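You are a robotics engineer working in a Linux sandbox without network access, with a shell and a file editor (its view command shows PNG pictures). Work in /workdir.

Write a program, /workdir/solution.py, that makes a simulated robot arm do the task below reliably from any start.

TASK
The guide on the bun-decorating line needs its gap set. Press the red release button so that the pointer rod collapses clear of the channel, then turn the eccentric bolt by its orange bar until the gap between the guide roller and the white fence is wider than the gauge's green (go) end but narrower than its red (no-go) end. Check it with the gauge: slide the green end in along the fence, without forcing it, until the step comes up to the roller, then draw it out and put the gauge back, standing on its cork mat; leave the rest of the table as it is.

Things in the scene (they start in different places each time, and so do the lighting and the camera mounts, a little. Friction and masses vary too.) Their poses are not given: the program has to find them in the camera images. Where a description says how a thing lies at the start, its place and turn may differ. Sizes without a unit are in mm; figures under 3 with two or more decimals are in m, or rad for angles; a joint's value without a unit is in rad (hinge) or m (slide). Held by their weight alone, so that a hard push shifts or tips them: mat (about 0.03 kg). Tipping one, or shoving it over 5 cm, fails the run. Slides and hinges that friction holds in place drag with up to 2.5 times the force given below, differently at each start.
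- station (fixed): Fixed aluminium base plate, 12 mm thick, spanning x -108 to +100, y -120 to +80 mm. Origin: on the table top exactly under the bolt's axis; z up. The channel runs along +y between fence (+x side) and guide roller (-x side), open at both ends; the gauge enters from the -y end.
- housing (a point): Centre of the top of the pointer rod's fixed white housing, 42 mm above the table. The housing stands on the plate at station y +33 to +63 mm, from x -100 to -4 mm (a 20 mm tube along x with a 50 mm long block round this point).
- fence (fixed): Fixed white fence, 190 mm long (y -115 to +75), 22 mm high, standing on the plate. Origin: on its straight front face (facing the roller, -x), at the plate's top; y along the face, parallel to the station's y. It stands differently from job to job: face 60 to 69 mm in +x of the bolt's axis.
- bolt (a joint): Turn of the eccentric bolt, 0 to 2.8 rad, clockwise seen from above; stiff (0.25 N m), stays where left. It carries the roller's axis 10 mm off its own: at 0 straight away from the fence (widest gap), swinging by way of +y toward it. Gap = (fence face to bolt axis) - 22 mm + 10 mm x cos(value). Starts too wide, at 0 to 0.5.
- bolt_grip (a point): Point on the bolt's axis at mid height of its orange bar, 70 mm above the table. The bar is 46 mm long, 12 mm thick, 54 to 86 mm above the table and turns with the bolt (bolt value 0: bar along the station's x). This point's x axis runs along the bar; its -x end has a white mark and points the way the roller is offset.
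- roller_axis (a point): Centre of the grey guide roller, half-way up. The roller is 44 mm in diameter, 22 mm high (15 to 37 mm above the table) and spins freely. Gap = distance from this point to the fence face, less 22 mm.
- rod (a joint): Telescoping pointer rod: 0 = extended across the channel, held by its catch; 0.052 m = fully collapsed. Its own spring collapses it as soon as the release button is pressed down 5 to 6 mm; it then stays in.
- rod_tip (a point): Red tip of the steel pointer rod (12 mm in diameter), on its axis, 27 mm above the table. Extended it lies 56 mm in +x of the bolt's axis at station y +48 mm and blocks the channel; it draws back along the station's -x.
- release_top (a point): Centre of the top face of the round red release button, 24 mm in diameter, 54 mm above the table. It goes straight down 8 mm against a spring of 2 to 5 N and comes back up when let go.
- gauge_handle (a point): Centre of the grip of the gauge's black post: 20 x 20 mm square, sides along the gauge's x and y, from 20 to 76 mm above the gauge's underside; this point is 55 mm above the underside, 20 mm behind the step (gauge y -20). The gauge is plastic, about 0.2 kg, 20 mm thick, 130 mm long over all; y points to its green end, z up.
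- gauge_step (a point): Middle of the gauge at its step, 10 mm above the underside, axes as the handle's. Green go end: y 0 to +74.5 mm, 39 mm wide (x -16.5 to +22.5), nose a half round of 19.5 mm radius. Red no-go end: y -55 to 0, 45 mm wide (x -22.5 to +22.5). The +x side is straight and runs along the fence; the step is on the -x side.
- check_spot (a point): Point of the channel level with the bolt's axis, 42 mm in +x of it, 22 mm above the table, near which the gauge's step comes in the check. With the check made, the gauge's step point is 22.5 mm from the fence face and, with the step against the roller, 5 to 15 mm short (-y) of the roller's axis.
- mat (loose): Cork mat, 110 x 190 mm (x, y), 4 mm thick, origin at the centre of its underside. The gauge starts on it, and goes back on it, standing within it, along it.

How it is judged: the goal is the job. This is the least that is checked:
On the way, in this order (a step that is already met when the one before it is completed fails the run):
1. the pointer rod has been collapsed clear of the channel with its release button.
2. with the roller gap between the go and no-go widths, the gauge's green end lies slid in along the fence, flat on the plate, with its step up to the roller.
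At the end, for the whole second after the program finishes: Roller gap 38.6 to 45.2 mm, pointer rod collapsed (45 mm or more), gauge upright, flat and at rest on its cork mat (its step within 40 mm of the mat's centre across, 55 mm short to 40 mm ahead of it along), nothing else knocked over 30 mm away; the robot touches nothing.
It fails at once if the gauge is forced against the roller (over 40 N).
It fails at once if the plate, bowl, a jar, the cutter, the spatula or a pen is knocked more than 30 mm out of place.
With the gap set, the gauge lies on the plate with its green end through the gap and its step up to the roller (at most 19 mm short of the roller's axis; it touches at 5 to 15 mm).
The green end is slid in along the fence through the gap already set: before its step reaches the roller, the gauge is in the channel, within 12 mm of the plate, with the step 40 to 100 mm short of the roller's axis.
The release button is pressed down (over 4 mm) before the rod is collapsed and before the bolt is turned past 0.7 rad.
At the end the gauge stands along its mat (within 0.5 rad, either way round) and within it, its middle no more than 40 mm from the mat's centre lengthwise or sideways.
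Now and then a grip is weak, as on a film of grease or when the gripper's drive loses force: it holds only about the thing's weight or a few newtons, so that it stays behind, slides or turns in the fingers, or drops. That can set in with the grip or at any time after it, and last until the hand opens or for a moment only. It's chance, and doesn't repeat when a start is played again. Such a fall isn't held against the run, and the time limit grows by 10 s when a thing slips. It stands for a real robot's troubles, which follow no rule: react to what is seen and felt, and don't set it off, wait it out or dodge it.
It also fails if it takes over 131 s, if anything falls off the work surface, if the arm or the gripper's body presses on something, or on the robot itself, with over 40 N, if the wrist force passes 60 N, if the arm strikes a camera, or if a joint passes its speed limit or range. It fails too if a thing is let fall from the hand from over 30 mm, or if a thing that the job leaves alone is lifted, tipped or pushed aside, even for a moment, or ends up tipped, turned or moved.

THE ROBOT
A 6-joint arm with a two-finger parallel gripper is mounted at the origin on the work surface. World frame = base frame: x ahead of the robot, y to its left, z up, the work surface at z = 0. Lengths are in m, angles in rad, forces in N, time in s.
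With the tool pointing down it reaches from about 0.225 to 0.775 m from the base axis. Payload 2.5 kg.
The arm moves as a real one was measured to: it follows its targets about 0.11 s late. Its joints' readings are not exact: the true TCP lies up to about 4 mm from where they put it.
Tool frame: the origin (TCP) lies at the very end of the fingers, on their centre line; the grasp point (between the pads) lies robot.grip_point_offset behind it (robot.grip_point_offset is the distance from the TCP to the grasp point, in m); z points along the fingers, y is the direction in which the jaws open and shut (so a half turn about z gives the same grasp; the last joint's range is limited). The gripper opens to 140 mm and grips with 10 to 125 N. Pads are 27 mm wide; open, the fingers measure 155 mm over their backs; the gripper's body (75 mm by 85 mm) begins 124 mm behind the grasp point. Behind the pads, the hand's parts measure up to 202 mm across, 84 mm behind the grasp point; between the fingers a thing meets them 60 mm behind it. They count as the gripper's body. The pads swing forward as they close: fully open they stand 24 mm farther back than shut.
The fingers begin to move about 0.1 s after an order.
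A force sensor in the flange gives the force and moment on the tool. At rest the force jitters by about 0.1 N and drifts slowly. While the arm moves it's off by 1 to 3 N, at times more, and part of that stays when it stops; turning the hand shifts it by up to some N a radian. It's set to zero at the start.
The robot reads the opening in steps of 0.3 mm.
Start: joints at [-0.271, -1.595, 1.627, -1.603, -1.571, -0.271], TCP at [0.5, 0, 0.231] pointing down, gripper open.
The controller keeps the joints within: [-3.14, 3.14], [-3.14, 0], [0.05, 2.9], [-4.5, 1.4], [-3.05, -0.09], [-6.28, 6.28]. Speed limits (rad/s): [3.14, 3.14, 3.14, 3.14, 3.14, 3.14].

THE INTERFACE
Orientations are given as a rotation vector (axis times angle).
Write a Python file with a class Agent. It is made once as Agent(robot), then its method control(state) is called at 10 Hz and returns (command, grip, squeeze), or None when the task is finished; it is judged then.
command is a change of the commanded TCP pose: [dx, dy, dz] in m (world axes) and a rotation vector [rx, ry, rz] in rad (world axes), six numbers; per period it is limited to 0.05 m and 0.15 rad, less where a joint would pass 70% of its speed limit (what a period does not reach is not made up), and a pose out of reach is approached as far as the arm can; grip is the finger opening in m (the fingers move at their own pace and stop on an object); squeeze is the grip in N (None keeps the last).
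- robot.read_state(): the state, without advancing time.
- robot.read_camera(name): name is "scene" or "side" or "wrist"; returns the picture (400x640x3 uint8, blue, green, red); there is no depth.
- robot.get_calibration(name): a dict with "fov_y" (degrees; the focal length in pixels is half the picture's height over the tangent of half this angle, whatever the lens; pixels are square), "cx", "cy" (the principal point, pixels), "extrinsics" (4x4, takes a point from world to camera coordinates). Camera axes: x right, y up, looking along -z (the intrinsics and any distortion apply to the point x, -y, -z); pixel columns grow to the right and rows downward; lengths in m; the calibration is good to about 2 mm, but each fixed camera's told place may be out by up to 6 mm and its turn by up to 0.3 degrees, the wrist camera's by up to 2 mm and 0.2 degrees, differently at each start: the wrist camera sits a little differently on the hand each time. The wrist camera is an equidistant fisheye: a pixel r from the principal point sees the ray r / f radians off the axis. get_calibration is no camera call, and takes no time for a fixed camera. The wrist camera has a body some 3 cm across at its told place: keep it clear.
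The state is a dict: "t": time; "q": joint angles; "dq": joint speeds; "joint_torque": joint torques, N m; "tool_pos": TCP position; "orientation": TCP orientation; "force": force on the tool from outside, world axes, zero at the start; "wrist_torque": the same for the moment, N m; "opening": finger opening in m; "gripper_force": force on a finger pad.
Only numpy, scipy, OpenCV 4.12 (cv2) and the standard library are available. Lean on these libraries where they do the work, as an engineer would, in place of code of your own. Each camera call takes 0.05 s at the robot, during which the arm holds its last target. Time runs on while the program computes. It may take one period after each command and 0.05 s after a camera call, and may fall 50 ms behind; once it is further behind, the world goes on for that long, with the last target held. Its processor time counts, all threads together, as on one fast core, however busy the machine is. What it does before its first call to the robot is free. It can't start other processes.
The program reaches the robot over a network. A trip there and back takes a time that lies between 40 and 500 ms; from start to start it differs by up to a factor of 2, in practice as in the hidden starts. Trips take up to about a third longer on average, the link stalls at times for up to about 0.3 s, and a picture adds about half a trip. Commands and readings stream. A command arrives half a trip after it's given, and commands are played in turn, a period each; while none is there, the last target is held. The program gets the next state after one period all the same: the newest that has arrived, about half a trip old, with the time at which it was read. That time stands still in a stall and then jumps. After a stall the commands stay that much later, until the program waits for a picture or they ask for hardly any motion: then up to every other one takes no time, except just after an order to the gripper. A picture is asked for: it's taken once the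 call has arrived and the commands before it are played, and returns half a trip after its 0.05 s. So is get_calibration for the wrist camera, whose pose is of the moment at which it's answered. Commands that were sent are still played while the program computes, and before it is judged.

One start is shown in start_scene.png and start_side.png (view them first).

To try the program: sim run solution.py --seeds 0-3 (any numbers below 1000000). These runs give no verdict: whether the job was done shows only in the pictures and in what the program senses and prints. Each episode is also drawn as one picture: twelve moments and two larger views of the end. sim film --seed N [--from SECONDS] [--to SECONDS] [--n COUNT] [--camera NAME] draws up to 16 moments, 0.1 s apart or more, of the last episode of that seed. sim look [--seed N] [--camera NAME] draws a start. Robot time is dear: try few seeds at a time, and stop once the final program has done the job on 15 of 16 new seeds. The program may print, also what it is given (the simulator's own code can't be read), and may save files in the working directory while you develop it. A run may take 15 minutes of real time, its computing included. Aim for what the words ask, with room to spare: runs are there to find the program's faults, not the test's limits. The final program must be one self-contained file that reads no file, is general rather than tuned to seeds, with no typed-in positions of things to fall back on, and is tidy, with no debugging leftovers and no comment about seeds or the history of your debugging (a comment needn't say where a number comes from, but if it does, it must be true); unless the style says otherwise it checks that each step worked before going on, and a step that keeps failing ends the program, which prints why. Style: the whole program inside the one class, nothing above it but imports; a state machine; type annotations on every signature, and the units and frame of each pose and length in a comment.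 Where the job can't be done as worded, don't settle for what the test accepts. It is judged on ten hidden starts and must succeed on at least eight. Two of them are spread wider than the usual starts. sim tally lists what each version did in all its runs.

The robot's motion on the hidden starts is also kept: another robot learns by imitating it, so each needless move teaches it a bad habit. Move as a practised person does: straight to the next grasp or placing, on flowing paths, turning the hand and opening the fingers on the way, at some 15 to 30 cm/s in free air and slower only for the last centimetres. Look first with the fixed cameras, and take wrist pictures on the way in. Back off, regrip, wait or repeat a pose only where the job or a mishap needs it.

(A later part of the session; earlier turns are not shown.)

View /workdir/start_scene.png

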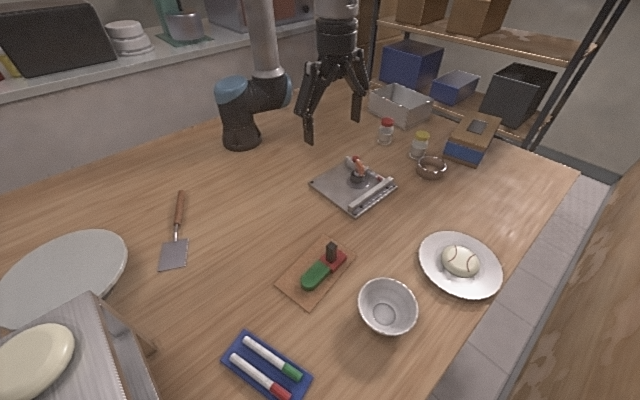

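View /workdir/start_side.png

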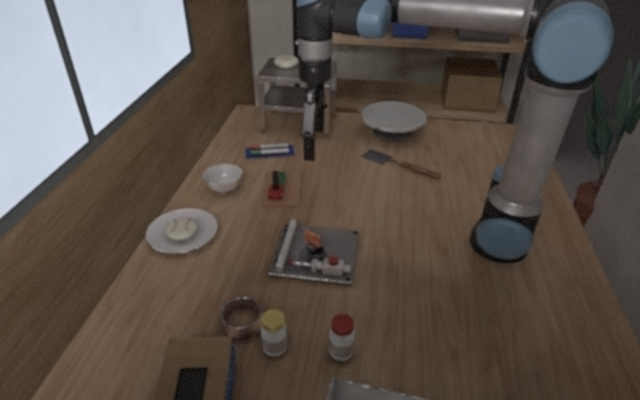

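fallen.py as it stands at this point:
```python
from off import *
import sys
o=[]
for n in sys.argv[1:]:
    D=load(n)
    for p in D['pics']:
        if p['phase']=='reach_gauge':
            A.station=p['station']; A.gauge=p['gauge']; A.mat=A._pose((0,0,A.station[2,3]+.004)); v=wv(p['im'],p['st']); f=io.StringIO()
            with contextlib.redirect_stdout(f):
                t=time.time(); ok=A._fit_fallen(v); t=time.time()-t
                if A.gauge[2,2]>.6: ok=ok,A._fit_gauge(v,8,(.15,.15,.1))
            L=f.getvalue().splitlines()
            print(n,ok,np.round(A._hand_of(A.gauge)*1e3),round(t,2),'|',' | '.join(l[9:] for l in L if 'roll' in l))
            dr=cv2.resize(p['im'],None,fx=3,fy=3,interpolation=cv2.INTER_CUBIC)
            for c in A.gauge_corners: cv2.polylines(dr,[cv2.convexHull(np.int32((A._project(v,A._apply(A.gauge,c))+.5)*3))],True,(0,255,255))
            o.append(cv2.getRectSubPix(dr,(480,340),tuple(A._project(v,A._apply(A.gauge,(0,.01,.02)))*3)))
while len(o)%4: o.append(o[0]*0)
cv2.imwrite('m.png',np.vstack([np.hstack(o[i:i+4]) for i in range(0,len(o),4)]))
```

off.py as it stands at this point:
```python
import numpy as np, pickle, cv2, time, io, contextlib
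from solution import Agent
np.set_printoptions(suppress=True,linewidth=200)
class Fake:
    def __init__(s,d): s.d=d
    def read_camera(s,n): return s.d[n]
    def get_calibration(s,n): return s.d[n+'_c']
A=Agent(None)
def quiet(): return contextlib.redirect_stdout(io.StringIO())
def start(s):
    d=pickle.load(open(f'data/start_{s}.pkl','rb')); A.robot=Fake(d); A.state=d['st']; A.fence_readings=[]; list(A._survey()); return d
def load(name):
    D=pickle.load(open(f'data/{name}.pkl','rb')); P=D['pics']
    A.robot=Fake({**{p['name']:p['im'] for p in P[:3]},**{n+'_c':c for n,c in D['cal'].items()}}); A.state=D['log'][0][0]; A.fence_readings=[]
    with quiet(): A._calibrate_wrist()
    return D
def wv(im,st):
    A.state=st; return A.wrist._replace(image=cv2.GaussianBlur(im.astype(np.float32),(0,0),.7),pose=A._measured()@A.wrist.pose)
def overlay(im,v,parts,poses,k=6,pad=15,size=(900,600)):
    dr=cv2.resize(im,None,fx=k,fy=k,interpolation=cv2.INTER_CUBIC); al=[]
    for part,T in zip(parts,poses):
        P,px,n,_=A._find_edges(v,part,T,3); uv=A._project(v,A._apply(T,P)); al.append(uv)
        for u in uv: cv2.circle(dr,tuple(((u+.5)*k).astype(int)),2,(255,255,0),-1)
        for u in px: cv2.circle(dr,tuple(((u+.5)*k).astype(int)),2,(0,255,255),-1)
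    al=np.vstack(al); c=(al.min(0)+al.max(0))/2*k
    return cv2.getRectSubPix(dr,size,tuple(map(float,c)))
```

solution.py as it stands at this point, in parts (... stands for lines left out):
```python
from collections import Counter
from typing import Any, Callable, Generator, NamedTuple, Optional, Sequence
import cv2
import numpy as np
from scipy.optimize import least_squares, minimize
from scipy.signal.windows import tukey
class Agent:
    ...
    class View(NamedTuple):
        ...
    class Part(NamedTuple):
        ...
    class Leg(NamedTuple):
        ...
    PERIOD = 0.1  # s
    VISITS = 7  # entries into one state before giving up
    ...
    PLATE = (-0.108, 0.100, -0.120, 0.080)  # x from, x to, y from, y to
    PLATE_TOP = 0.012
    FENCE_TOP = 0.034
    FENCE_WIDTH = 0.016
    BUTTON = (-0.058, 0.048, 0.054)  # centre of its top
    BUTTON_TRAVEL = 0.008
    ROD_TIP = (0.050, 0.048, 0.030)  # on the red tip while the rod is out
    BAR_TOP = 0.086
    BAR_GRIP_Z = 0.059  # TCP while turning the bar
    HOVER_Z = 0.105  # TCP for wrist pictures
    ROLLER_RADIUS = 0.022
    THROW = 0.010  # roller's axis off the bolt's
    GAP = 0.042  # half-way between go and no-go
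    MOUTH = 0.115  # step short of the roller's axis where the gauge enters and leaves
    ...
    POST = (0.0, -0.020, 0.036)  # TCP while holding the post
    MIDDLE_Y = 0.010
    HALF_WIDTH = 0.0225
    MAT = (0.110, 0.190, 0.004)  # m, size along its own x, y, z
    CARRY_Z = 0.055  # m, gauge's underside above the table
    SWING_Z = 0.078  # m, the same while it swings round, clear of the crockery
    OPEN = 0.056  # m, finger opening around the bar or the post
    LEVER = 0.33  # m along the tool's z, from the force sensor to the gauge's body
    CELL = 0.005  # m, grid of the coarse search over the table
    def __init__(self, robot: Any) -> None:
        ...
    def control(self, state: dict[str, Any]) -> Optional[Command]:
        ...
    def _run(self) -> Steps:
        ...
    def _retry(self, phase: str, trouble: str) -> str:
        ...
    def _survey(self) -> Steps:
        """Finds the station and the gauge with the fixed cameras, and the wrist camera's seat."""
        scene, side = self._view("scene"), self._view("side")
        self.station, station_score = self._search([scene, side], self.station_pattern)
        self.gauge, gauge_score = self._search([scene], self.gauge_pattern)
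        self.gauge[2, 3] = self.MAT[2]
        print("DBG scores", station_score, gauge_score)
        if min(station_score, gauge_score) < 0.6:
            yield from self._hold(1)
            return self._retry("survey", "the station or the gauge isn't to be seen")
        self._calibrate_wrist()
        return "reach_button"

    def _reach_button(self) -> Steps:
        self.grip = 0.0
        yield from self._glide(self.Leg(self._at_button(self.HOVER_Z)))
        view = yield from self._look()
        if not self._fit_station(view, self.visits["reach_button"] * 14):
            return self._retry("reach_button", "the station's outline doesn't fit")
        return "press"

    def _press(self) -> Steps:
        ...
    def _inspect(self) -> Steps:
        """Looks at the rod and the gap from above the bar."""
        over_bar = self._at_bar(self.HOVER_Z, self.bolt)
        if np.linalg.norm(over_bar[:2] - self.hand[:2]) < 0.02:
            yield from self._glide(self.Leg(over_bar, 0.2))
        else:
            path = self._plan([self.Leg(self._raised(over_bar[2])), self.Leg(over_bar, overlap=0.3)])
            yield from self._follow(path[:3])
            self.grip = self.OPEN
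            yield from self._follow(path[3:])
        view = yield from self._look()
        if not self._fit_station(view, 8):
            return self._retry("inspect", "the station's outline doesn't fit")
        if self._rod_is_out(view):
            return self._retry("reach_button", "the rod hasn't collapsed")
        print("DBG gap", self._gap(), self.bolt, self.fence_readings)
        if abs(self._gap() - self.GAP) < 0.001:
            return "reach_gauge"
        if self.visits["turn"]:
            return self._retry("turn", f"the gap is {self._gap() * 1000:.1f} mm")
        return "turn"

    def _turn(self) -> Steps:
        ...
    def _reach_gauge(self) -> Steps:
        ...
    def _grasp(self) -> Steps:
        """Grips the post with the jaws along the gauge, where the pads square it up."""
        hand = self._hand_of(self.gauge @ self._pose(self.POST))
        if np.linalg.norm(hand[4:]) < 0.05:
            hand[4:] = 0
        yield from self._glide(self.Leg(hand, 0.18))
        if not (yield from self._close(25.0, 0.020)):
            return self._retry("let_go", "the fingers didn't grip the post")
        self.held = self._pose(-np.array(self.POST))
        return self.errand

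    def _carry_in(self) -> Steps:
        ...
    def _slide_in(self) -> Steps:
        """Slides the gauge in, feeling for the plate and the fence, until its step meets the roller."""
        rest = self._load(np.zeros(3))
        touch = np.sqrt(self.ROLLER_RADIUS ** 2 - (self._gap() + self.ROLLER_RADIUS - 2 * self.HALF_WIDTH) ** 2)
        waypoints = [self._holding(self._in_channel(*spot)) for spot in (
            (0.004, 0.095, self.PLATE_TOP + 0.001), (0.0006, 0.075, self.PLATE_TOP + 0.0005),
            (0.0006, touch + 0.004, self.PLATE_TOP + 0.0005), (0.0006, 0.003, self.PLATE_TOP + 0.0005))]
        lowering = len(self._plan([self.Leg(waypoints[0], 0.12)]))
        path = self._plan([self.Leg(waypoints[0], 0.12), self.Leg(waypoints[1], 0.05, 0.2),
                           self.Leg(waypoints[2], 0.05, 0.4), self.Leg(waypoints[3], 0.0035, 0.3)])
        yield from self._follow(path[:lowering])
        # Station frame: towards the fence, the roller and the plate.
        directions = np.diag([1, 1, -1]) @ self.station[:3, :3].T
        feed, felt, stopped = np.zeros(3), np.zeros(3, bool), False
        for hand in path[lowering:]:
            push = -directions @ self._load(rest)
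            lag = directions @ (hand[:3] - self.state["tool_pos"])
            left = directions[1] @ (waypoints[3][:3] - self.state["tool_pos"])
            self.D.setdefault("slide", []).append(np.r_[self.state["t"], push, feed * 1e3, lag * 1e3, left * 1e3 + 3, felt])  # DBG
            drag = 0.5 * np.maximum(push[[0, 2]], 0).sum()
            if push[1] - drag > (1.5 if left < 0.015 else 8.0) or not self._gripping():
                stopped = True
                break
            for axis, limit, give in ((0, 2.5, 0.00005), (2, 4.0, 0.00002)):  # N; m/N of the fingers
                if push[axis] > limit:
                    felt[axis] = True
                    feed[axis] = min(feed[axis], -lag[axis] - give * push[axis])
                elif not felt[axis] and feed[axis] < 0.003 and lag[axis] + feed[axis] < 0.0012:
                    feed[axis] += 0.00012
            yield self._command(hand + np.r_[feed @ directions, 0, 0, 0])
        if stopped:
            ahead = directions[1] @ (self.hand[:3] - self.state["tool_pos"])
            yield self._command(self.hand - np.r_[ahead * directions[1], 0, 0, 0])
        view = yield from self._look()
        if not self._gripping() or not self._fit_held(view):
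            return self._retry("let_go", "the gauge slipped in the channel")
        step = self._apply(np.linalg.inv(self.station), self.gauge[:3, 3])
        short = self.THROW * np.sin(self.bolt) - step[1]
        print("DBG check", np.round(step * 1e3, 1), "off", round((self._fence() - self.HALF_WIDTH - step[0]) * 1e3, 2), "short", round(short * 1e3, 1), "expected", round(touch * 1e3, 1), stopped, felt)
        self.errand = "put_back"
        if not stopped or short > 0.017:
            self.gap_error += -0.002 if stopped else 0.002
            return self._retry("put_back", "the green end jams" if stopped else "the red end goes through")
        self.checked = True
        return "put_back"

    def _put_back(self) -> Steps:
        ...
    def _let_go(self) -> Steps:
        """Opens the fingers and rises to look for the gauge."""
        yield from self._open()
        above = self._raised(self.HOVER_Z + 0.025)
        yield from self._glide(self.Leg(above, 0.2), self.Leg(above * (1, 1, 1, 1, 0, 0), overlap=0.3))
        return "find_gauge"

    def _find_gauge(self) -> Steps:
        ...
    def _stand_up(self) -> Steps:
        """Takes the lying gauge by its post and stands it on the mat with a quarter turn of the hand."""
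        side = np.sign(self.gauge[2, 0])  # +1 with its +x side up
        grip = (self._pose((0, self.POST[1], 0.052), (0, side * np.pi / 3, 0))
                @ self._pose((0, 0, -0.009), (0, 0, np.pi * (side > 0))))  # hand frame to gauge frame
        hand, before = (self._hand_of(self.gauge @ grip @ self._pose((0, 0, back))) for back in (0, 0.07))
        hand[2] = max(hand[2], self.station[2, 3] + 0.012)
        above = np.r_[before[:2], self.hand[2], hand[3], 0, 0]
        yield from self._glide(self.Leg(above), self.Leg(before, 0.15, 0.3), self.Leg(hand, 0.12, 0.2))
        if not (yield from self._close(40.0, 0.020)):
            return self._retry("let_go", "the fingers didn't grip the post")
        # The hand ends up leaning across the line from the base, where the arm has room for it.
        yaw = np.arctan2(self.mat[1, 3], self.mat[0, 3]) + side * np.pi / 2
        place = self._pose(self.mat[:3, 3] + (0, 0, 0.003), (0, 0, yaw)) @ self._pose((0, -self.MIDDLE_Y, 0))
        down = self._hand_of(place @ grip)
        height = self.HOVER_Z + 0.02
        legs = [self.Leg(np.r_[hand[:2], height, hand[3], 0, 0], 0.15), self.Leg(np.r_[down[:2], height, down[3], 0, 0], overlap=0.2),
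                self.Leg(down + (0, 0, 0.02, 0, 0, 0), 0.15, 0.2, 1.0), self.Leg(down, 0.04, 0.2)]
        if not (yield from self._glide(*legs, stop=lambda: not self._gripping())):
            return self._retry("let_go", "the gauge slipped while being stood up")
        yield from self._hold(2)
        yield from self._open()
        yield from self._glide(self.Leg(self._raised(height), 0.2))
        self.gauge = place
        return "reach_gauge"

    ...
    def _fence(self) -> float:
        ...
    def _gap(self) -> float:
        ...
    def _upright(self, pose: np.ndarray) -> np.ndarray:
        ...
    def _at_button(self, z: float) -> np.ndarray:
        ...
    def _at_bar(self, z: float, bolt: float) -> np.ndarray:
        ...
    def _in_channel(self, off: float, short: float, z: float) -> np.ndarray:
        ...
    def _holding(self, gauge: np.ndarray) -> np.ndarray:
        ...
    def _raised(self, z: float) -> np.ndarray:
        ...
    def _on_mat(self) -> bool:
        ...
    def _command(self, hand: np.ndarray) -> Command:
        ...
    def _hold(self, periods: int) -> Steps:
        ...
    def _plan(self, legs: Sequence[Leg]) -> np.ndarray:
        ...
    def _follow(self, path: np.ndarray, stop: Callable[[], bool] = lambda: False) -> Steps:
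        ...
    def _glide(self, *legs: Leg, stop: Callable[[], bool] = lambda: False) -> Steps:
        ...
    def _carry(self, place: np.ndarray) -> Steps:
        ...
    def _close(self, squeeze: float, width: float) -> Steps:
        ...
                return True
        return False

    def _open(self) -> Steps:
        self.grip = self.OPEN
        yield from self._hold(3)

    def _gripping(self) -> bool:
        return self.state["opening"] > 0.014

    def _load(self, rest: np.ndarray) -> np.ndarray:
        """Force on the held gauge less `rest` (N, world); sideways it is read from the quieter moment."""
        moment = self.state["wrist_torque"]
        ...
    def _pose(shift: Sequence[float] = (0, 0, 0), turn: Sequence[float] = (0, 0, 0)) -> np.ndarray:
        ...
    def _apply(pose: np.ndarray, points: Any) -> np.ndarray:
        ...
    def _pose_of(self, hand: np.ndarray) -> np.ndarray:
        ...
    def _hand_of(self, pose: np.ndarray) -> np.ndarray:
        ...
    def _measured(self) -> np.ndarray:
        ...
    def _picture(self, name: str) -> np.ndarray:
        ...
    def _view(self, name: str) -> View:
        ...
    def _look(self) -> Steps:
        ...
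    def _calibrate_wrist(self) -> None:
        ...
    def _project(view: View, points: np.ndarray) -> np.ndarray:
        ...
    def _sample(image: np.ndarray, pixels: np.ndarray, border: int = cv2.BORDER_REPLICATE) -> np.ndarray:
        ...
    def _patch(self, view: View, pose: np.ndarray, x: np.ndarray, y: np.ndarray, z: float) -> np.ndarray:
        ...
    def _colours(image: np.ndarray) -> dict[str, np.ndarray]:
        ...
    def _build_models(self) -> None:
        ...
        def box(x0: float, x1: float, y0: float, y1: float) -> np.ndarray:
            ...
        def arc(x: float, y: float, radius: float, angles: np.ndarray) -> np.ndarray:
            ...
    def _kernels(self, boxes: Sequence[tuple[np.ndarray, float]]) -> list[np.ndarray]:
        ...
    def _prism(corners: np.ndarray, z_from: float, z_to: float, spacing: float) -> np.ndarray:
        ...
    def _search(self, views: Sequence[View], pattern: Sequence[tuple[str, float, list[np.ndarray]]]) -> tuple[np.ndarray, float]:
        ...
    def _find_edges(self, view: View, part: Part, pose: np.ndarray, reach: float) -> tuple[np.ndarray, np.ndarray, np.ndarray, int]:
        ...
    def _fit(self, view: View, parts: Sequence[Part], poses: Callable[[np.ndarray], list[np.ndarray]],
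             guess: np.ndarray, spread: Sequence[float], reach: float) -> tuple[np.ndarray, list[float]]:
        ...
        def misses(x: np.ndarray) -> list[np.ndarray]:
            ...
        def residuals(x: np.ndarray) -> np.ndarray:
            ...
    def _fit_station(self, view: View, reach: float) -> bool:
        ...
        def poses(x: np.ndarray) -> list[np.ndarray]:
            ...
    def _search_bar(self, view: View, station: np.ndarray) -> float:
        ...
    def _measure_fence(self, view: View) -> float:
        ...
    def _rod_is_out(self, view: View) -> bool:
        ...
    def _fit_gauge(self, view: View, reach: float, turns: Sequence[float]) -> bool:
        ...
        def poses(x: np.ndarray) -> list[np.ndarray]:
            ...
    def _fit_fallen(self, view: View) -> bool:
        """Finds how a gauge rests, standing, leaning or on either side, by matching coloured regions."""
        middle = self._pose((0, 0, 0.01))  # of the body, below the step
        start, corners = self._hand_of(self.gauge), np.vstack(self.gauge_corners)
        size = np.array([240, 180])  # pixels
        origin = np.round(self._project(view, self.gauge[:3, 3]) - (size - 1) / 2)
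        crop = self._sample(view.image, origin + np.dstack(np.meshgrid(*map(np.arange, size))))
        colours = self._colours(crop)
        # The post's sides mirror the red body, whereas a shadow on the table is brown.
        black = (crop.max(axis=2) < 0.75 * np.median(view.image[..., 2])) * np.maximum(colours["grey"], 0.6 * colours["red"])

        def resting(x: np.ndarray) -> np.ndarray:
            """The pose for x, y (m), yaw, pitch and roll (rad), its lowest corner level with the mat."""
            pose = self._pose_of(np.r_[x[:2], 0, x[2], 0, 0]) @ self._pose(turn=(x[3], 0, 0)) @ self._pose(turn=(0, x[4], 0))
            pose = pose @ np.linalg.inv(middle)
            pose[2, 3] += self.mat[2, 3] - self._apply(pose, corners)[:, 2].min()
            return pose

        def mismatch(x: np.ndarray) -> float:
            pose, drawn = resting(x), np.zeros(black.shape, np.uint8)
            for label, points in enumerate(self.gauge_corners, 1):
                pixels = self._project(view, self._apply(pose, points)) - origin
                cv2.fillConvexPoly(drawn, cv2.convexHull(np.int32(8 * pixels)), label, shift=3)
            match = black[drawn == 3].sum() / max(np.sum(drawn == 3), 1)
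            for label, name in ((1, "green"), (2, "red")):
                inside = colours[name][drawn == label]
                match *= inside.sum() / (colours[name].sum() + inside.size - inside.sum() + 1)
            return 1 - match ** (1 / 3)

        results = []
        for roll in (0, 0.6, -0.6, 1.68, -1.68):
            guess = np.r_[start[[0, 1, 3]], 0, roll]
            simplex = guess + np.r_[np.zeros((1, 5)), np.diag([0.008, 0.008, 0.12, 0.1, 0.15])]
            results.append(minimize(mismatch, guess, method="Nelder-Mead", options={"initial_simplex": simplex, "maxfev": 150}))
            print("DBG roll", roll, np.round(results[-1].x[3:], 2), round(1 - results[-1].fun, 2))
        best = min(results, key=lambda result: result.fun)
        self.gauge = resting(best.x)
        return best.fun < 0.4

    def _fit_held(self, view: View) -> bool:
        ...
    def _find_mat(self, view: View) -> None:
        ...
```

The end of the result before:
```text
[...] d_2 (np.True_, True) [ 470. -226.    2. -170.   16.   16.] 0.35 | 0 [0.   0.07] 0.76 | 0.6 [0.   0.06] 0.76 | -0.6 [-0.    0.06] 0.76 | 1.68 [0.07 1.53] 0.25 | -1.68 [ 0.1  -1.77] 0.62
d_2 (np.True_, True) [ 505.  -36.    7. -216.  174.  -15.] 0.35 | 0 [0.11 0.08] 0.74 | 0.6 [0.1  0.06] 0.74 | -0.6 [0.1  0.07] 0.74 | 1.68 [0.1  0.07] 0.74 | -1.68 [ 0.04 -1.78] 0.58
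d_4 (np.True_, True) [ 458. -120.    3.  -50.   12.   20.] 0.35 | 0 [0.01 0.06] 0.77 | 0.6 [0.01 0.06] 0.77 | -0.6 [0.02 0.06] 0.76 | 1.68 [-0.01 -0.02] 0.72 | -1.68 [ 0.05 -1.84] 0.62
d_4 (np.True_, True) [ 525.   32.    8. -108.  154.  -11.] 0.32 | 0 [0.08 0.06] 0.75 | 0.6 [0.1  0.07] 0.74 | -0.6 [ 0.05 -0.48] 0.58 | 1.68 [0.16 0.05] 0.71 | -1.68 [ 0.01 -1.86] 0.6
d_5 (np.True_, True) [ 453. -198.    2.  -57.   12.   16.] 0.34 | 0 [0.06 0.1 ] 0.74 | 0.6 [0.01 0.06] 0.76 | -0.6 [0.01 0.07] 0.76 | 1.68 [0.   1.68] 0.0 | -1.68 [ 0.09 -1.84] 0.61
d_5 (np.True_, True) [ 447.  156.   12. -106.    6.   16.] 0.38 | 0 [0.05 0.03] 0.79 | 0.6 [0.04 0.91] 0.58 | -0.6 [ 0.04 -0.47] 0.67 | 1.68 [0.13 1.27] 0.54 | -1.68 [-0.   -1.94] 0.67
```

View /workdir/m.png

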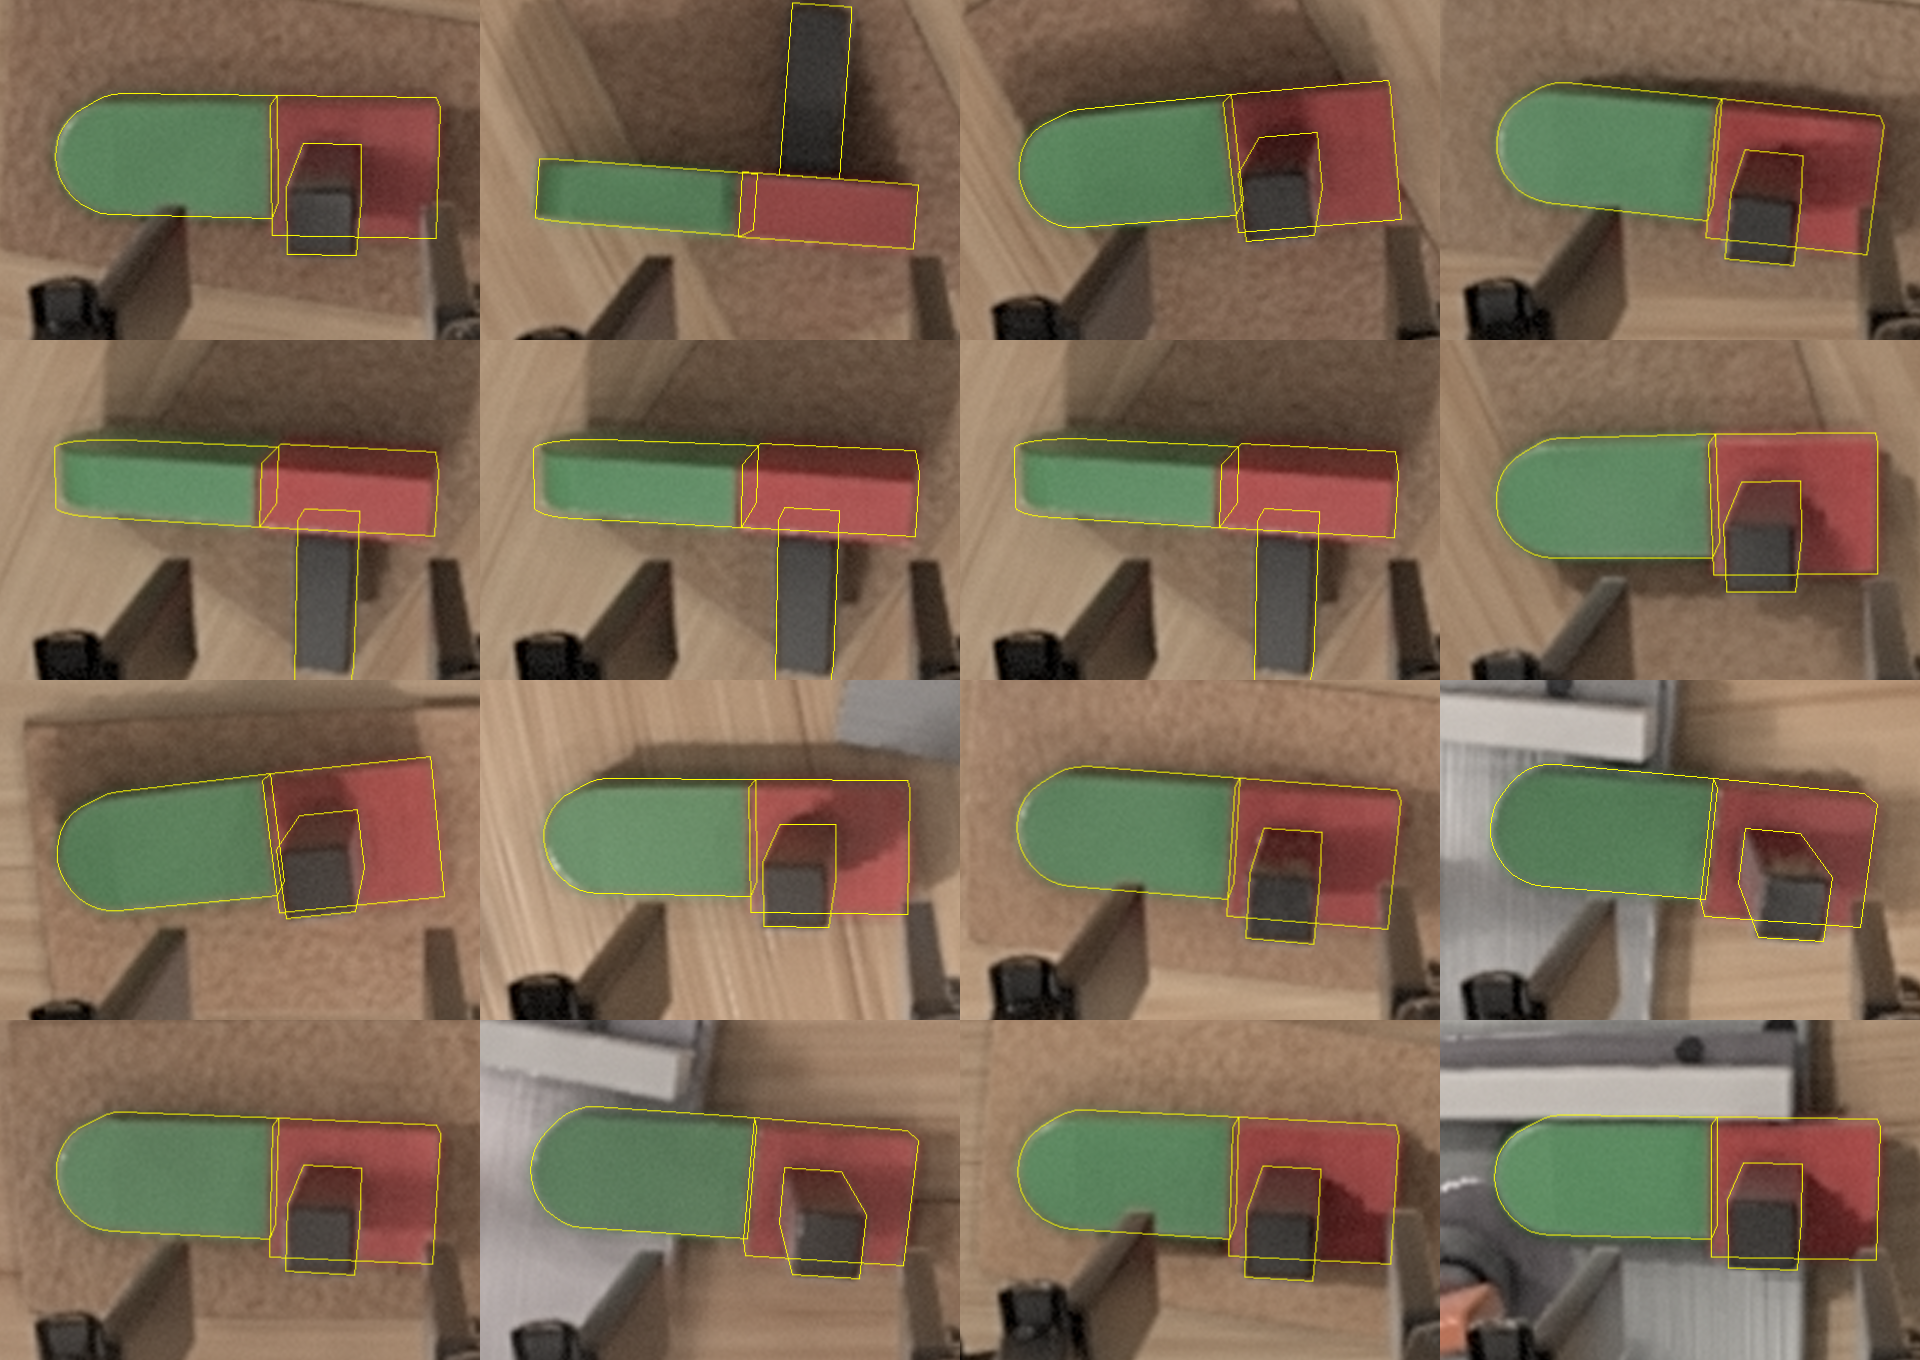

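```bash
cd /workdir; python3 - <<'E'
s=open('solution.py').read()
def rep(a,b):
    global s
    assert s.count(a)==1,(a,s.count(a)); s=s.replace(a,b)
rep('''            for label, points in enumerate(self.gauge_corners, 1):
                pixels = self._project(view, self._apply(pose, points)) - origin
''','''            post_in_front = pose[:3, 2] @ (view.pose[:3, 3] - pose[:3, 3]) > 0.02
            for label in (1, 2, 3) if post_in_front else (3, 1, 2):
                pixels = self._project(view, self._apply(pose, self.gauge_corners[label - 1])) - origin
''')
rep("return best.fun < 0.4","return bool(best.fun < 0.4)")
rep("self._search([scene], self.gauge_pattern)","self._search([scene, side], self.gauge_pattern)")
rep("min(station_score, gauge_score) < 0.6","min(station_score, gauge_score) < 0.45")
rep('''        if not self._fit_station(view, self.visits["reach_button"] * 14):
''','''        if not self._fit_station(view, 14):
            self.station, _ = self._search([view], self.station_pattern)
''')
rep('''        self.grip = self.OPEN
        yield from self._hold(3)''','''        self.grip = self.OPEN
        yield from self._hold(2)''')
rep('''        hand[2] = max(hand[2], self.station[2, 3] + 0.012)
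''','''        x, y, _ = self._apply(np.linalg.inv(self.station), hand[:3])
        on_plate = self.PLATE[0] - 0.03 < x < self.PLATE[1] + 0.03 and self.PLATE[2] - 0.03 < y < self.PLATE[3] + 0.03
        hand[2] = max(hand[2], self.station[2, 3] + on_plate * self.PLATE_TOP + 0.013)
''')
rep("self.Leg(before, 0.15, 0.3), self.Leg(hand, 0.12, 0.2))","self.Leg(before, 0.15, 0.2, 0.7), self.Leg(hand, 0.12, 0.2))")
rep("self._close(40.0, 0.020)","self._close(25.0, 0.020)")
rep("self.mat[:3, 3] + (0, 0, 0.003), (0, 0, yaw)","self.mat[:3, 3] + (0, 0, 0.006), (0, 0, yaw)")
rep('''        legs = [self.Leg(np.r_[hand[:2], height, hand[3], 0, 0], 0.15), self.Leg(np.r_[down[:2], height, down[3], 0, 0], overlap=0.2),
                self.Leg(down + (0, 0, 0.02, 0, 0, 0), 0.15, 0.2, 1.0), self.Leg(down, 0.04, 0.2)]
''','''        legs = [self.Leg(np.r_[hand[:2], height, hand[3], 0, 0], 0.15, 0.0, 0.7),
                self.Leg(np.r_[down[:2], height, down[3], 0, 0], overlap=0.2),
                self.Leg(down + (0, 0, 0.025, 0, 0, 0), 0.15, 0.2, 0.7), self.Leg(down, 0.04, 0.2)]
''')
rep('''        yield from self._glide(self.Leg(self._raised(height), 0.2))
        self.gauge = place
''','''        yield from self._rise()
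        self.gauge = place
''')
rep('''        above = self._raised(self.HOVER_Z + 0.025)
        yield from self._glide(self.Leg(above, 0.2), self.Leg(above * (1, 1, 1, 1, 0, 0), overlap=0.3))
''','''        yield from self._rise()
''')
rep('''    def _gripping(self)''','''    def _rise(self) -> Steps:
        """Lifts the empty hand clear of everything and brings it upright."""
        above = self._raised(self.HOVER_Z + 0.025)
        yield from self._glide(self.Leg(above, 0.2), self.Leg(above * (1, 1, 1, 1, 0, 0), 0.2, 0.3, 0.7))

    def _gripping(self)''')
a=s.index("        step = self._apply(np.linalg.inv(self.station), self.gauge[:3, 3])"); b=s.index("        self.checked = True")
s=s[:a]+'''        off, short, height = self._apply(np.linalg.inv(self._in_channel(0, 0, self.PLATE_TOP)), self.gauge[:3, 3]) * (-1, -1, 1)
        print("DBG check off, short, height", np.round(np.array([off, short, height]) * 1e3, 1), "expected", round(touch * 1e3, 1), stopped, felt)
        if off > 0.003 or height > 0.003:
            return self._retry("carry_in", "the gauge isn't flat on the plate along the fence")
        self.errand = "put_back"
        if not 0.0045 < short < 0.017:
            self.gap_error += -0.002 if short > touch else 0.002
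            return self._retry("put_back", "the green end jams" if short > touch else "the red end goes through")
'''+s[b:]
open('solution.py','w').write(s)
E
python3 fallen.py e_3 e_7 | cut -c1-200
python3 - <<'E'
from off import *
for s in range(12):
    with quiet(): d=start(s); 
    g=A._hand_of(A.gauge); sc=A._search([A._view('scene'),A._view('side')],A.gauge_pattern)[1]
    with quiet(): A._fit_gauge(wv(d['wrist'],d['st']),16,(.001,.001,.1))
    print(s,round(sc,2),np.round((g-A._hand_of(A.gauge))[:4]*1e3))
import glob
for f in sorted(glob.glob('data/[bcde]_*.pkl')):
    D=load(f[5:-4]); p=D['pics'][-1]; v=wv(p['im'],p['st']); A.station=p['station']; A.gauge=p['mat']@A._pose(turn=(0,0,p['hand'][3]-A._hand_of(p['mat'])[3]))@A._pose((0,-.01,0))
    with quiet(): A._fit_gauge(v,10,(.05,.05,.1)); A._find_mat(v)
    T=np.linalg.inv(p['mat'])@A.mat; print(f,np.round(T[:3,3]*1e3,1),round(T[0,1],2))
E
```

```text
e_3 (True, True) [ 488. -266.    4.  156.    5.   18.] 0.37 | 0 [0.01 0.07] 0.78 | 0.6 [0.01 0.07] 0.78 | -0.6 [0.   0.05] 0.78 | 1.68 [0.05 1.41] 0.23 | -1.68 [ 0.02 -1.72] 0.57
e_3 True [  517.  -221.    31. -2080.  1589.  -888.] 0.29 | 0 [0.01 1.58] 0.62 | 0.6 [0.12 1.82] 0.8 | -0.6 [ 0.  -0.6] 0.0 | 1.68 [0.   1.82] 0.87 | -1.68 [ 0.   -1.68] 0.0
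e_3 (True, True) [  481.  -258.     3. -1967.    25.    -5.] 0.38 | 0 [0.02 0.04] 0.78 | 0.6 [0.   0.03] 0.78 | -0.6 [0.01 0.05] 0.78 | 1.68 [0.03 0.05] 0.78 | -1.68 [ 0.16 -1.62] 0.52
e_7 (True, True) [ 511. -242.    3. -110.   14.   23.] 0.35 | 0 [0.   0.05] 0.78 | 0.6 [-0.    0.04] 0.78 | -0.6 [-0.    0.04] 0.78 | 1.68 [0.05 1.52] 0.26 | -1.68 [ 0.02 -1.77] 0.6
e_7 True [  541.  -200.    24. -1075. -1397.  -722.] 0.33 | 0 [ 0.06 -0.33] 0.6 | 0.6 [0.08 0.26] 0.4 | -0.6 [ 0.18 -1.44] 0.72 | 1.68 [-0.    1.74] 0.4 | -1.68 [-0.02 -1.57] 0.82
e_7 True [  541.  -200.    24. -1073. -1397.  -715.] 0.38 | 0 [ 0.06 -0.32] 0.61 | 0.6 [0.06 0.27] 0.41 | -0.6 [ 0.07 -1.19] 0.72 | 1.68 [-0.01  1.75] 0.4 | -1.68 [-0.02 -1.57] 0.82
e_7 True [  541.  -200.    24. -1082. -1401.  -710.] 0.37 | 0 [ 0.06 -0.32] 0.6 | 0.6 [0.07 0.27] 0.4 | -0.6 [ 0.04 -1.14] 0.73 | 1.68 [-0.    1.73] 0.39 | -1.68 [-0.02 -1.57] 0.82
e_7 (True, True) [ 533. -232.    3. 1158.   -8.    9.] 0.34 | 0 [0.01 0.01] 0.8 | 0.6 [0.02 0.03] 0.8 | -0.6 [0.   0.03] 0.79 | 1.68 [0.01 0.04] 0.8 | -1.68 [-0.02 -1.8 ] 0.57
0 1.52 [ -5.   1.  -1. -64.]
1 1.2 [ 6.  6. 10. 64.]
2 1.42 [  4.   1.   1. -16.]
3 1.35 [ 1. -6.  0.  3.]
4 1.36 [ 0. -0.  0. 31.]
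5 1.48 [ 1. -2.  2. 40.]
6 1.47 [ 0. -2.  0. 15.]
7 1.38 [ 1. -2. -2. 17.]
8 1.19 [  4.  -1.   1. -25.]
9 1.24 [-3.  3. -0. -9.]
10 0.89 [ 1. -1. -7. 42.]
11 1.2 [ 6.  1.  5. 54.]
data/b_0.pkl [-4.2 -3.4 -0.4] 0.03
data/b_3.pkl [-0.7  0.9 -1.7] 0.01
data/c_4.pkl [ 1.7  0.1 -0.2] 0.01
data/c_5.pkl [-1.   2.6 -0.6] -0.01
data/c_6.pkl [ 1.3 -2.1 -0.7] 0.01
data/c_7.pkl [ 1.   0.3 -1.1] -0.01
data/d_2.pkl [-0.5 -2.2 -1. ] 0.01
data/d_4.pkl [-0.6 -2.1 -0.4] 0.01
data/d_5.pkl [-1.1  2.9 -0.4] 0.01
data/e_1.pkl [ 0.3 -0.8  0.4] -0.03
data/e_3.pkl [-0.9 -1.2 -0.6] 0.01
data/e_7.pkl [ 0.1 -0.  -1. ] -0.0
```

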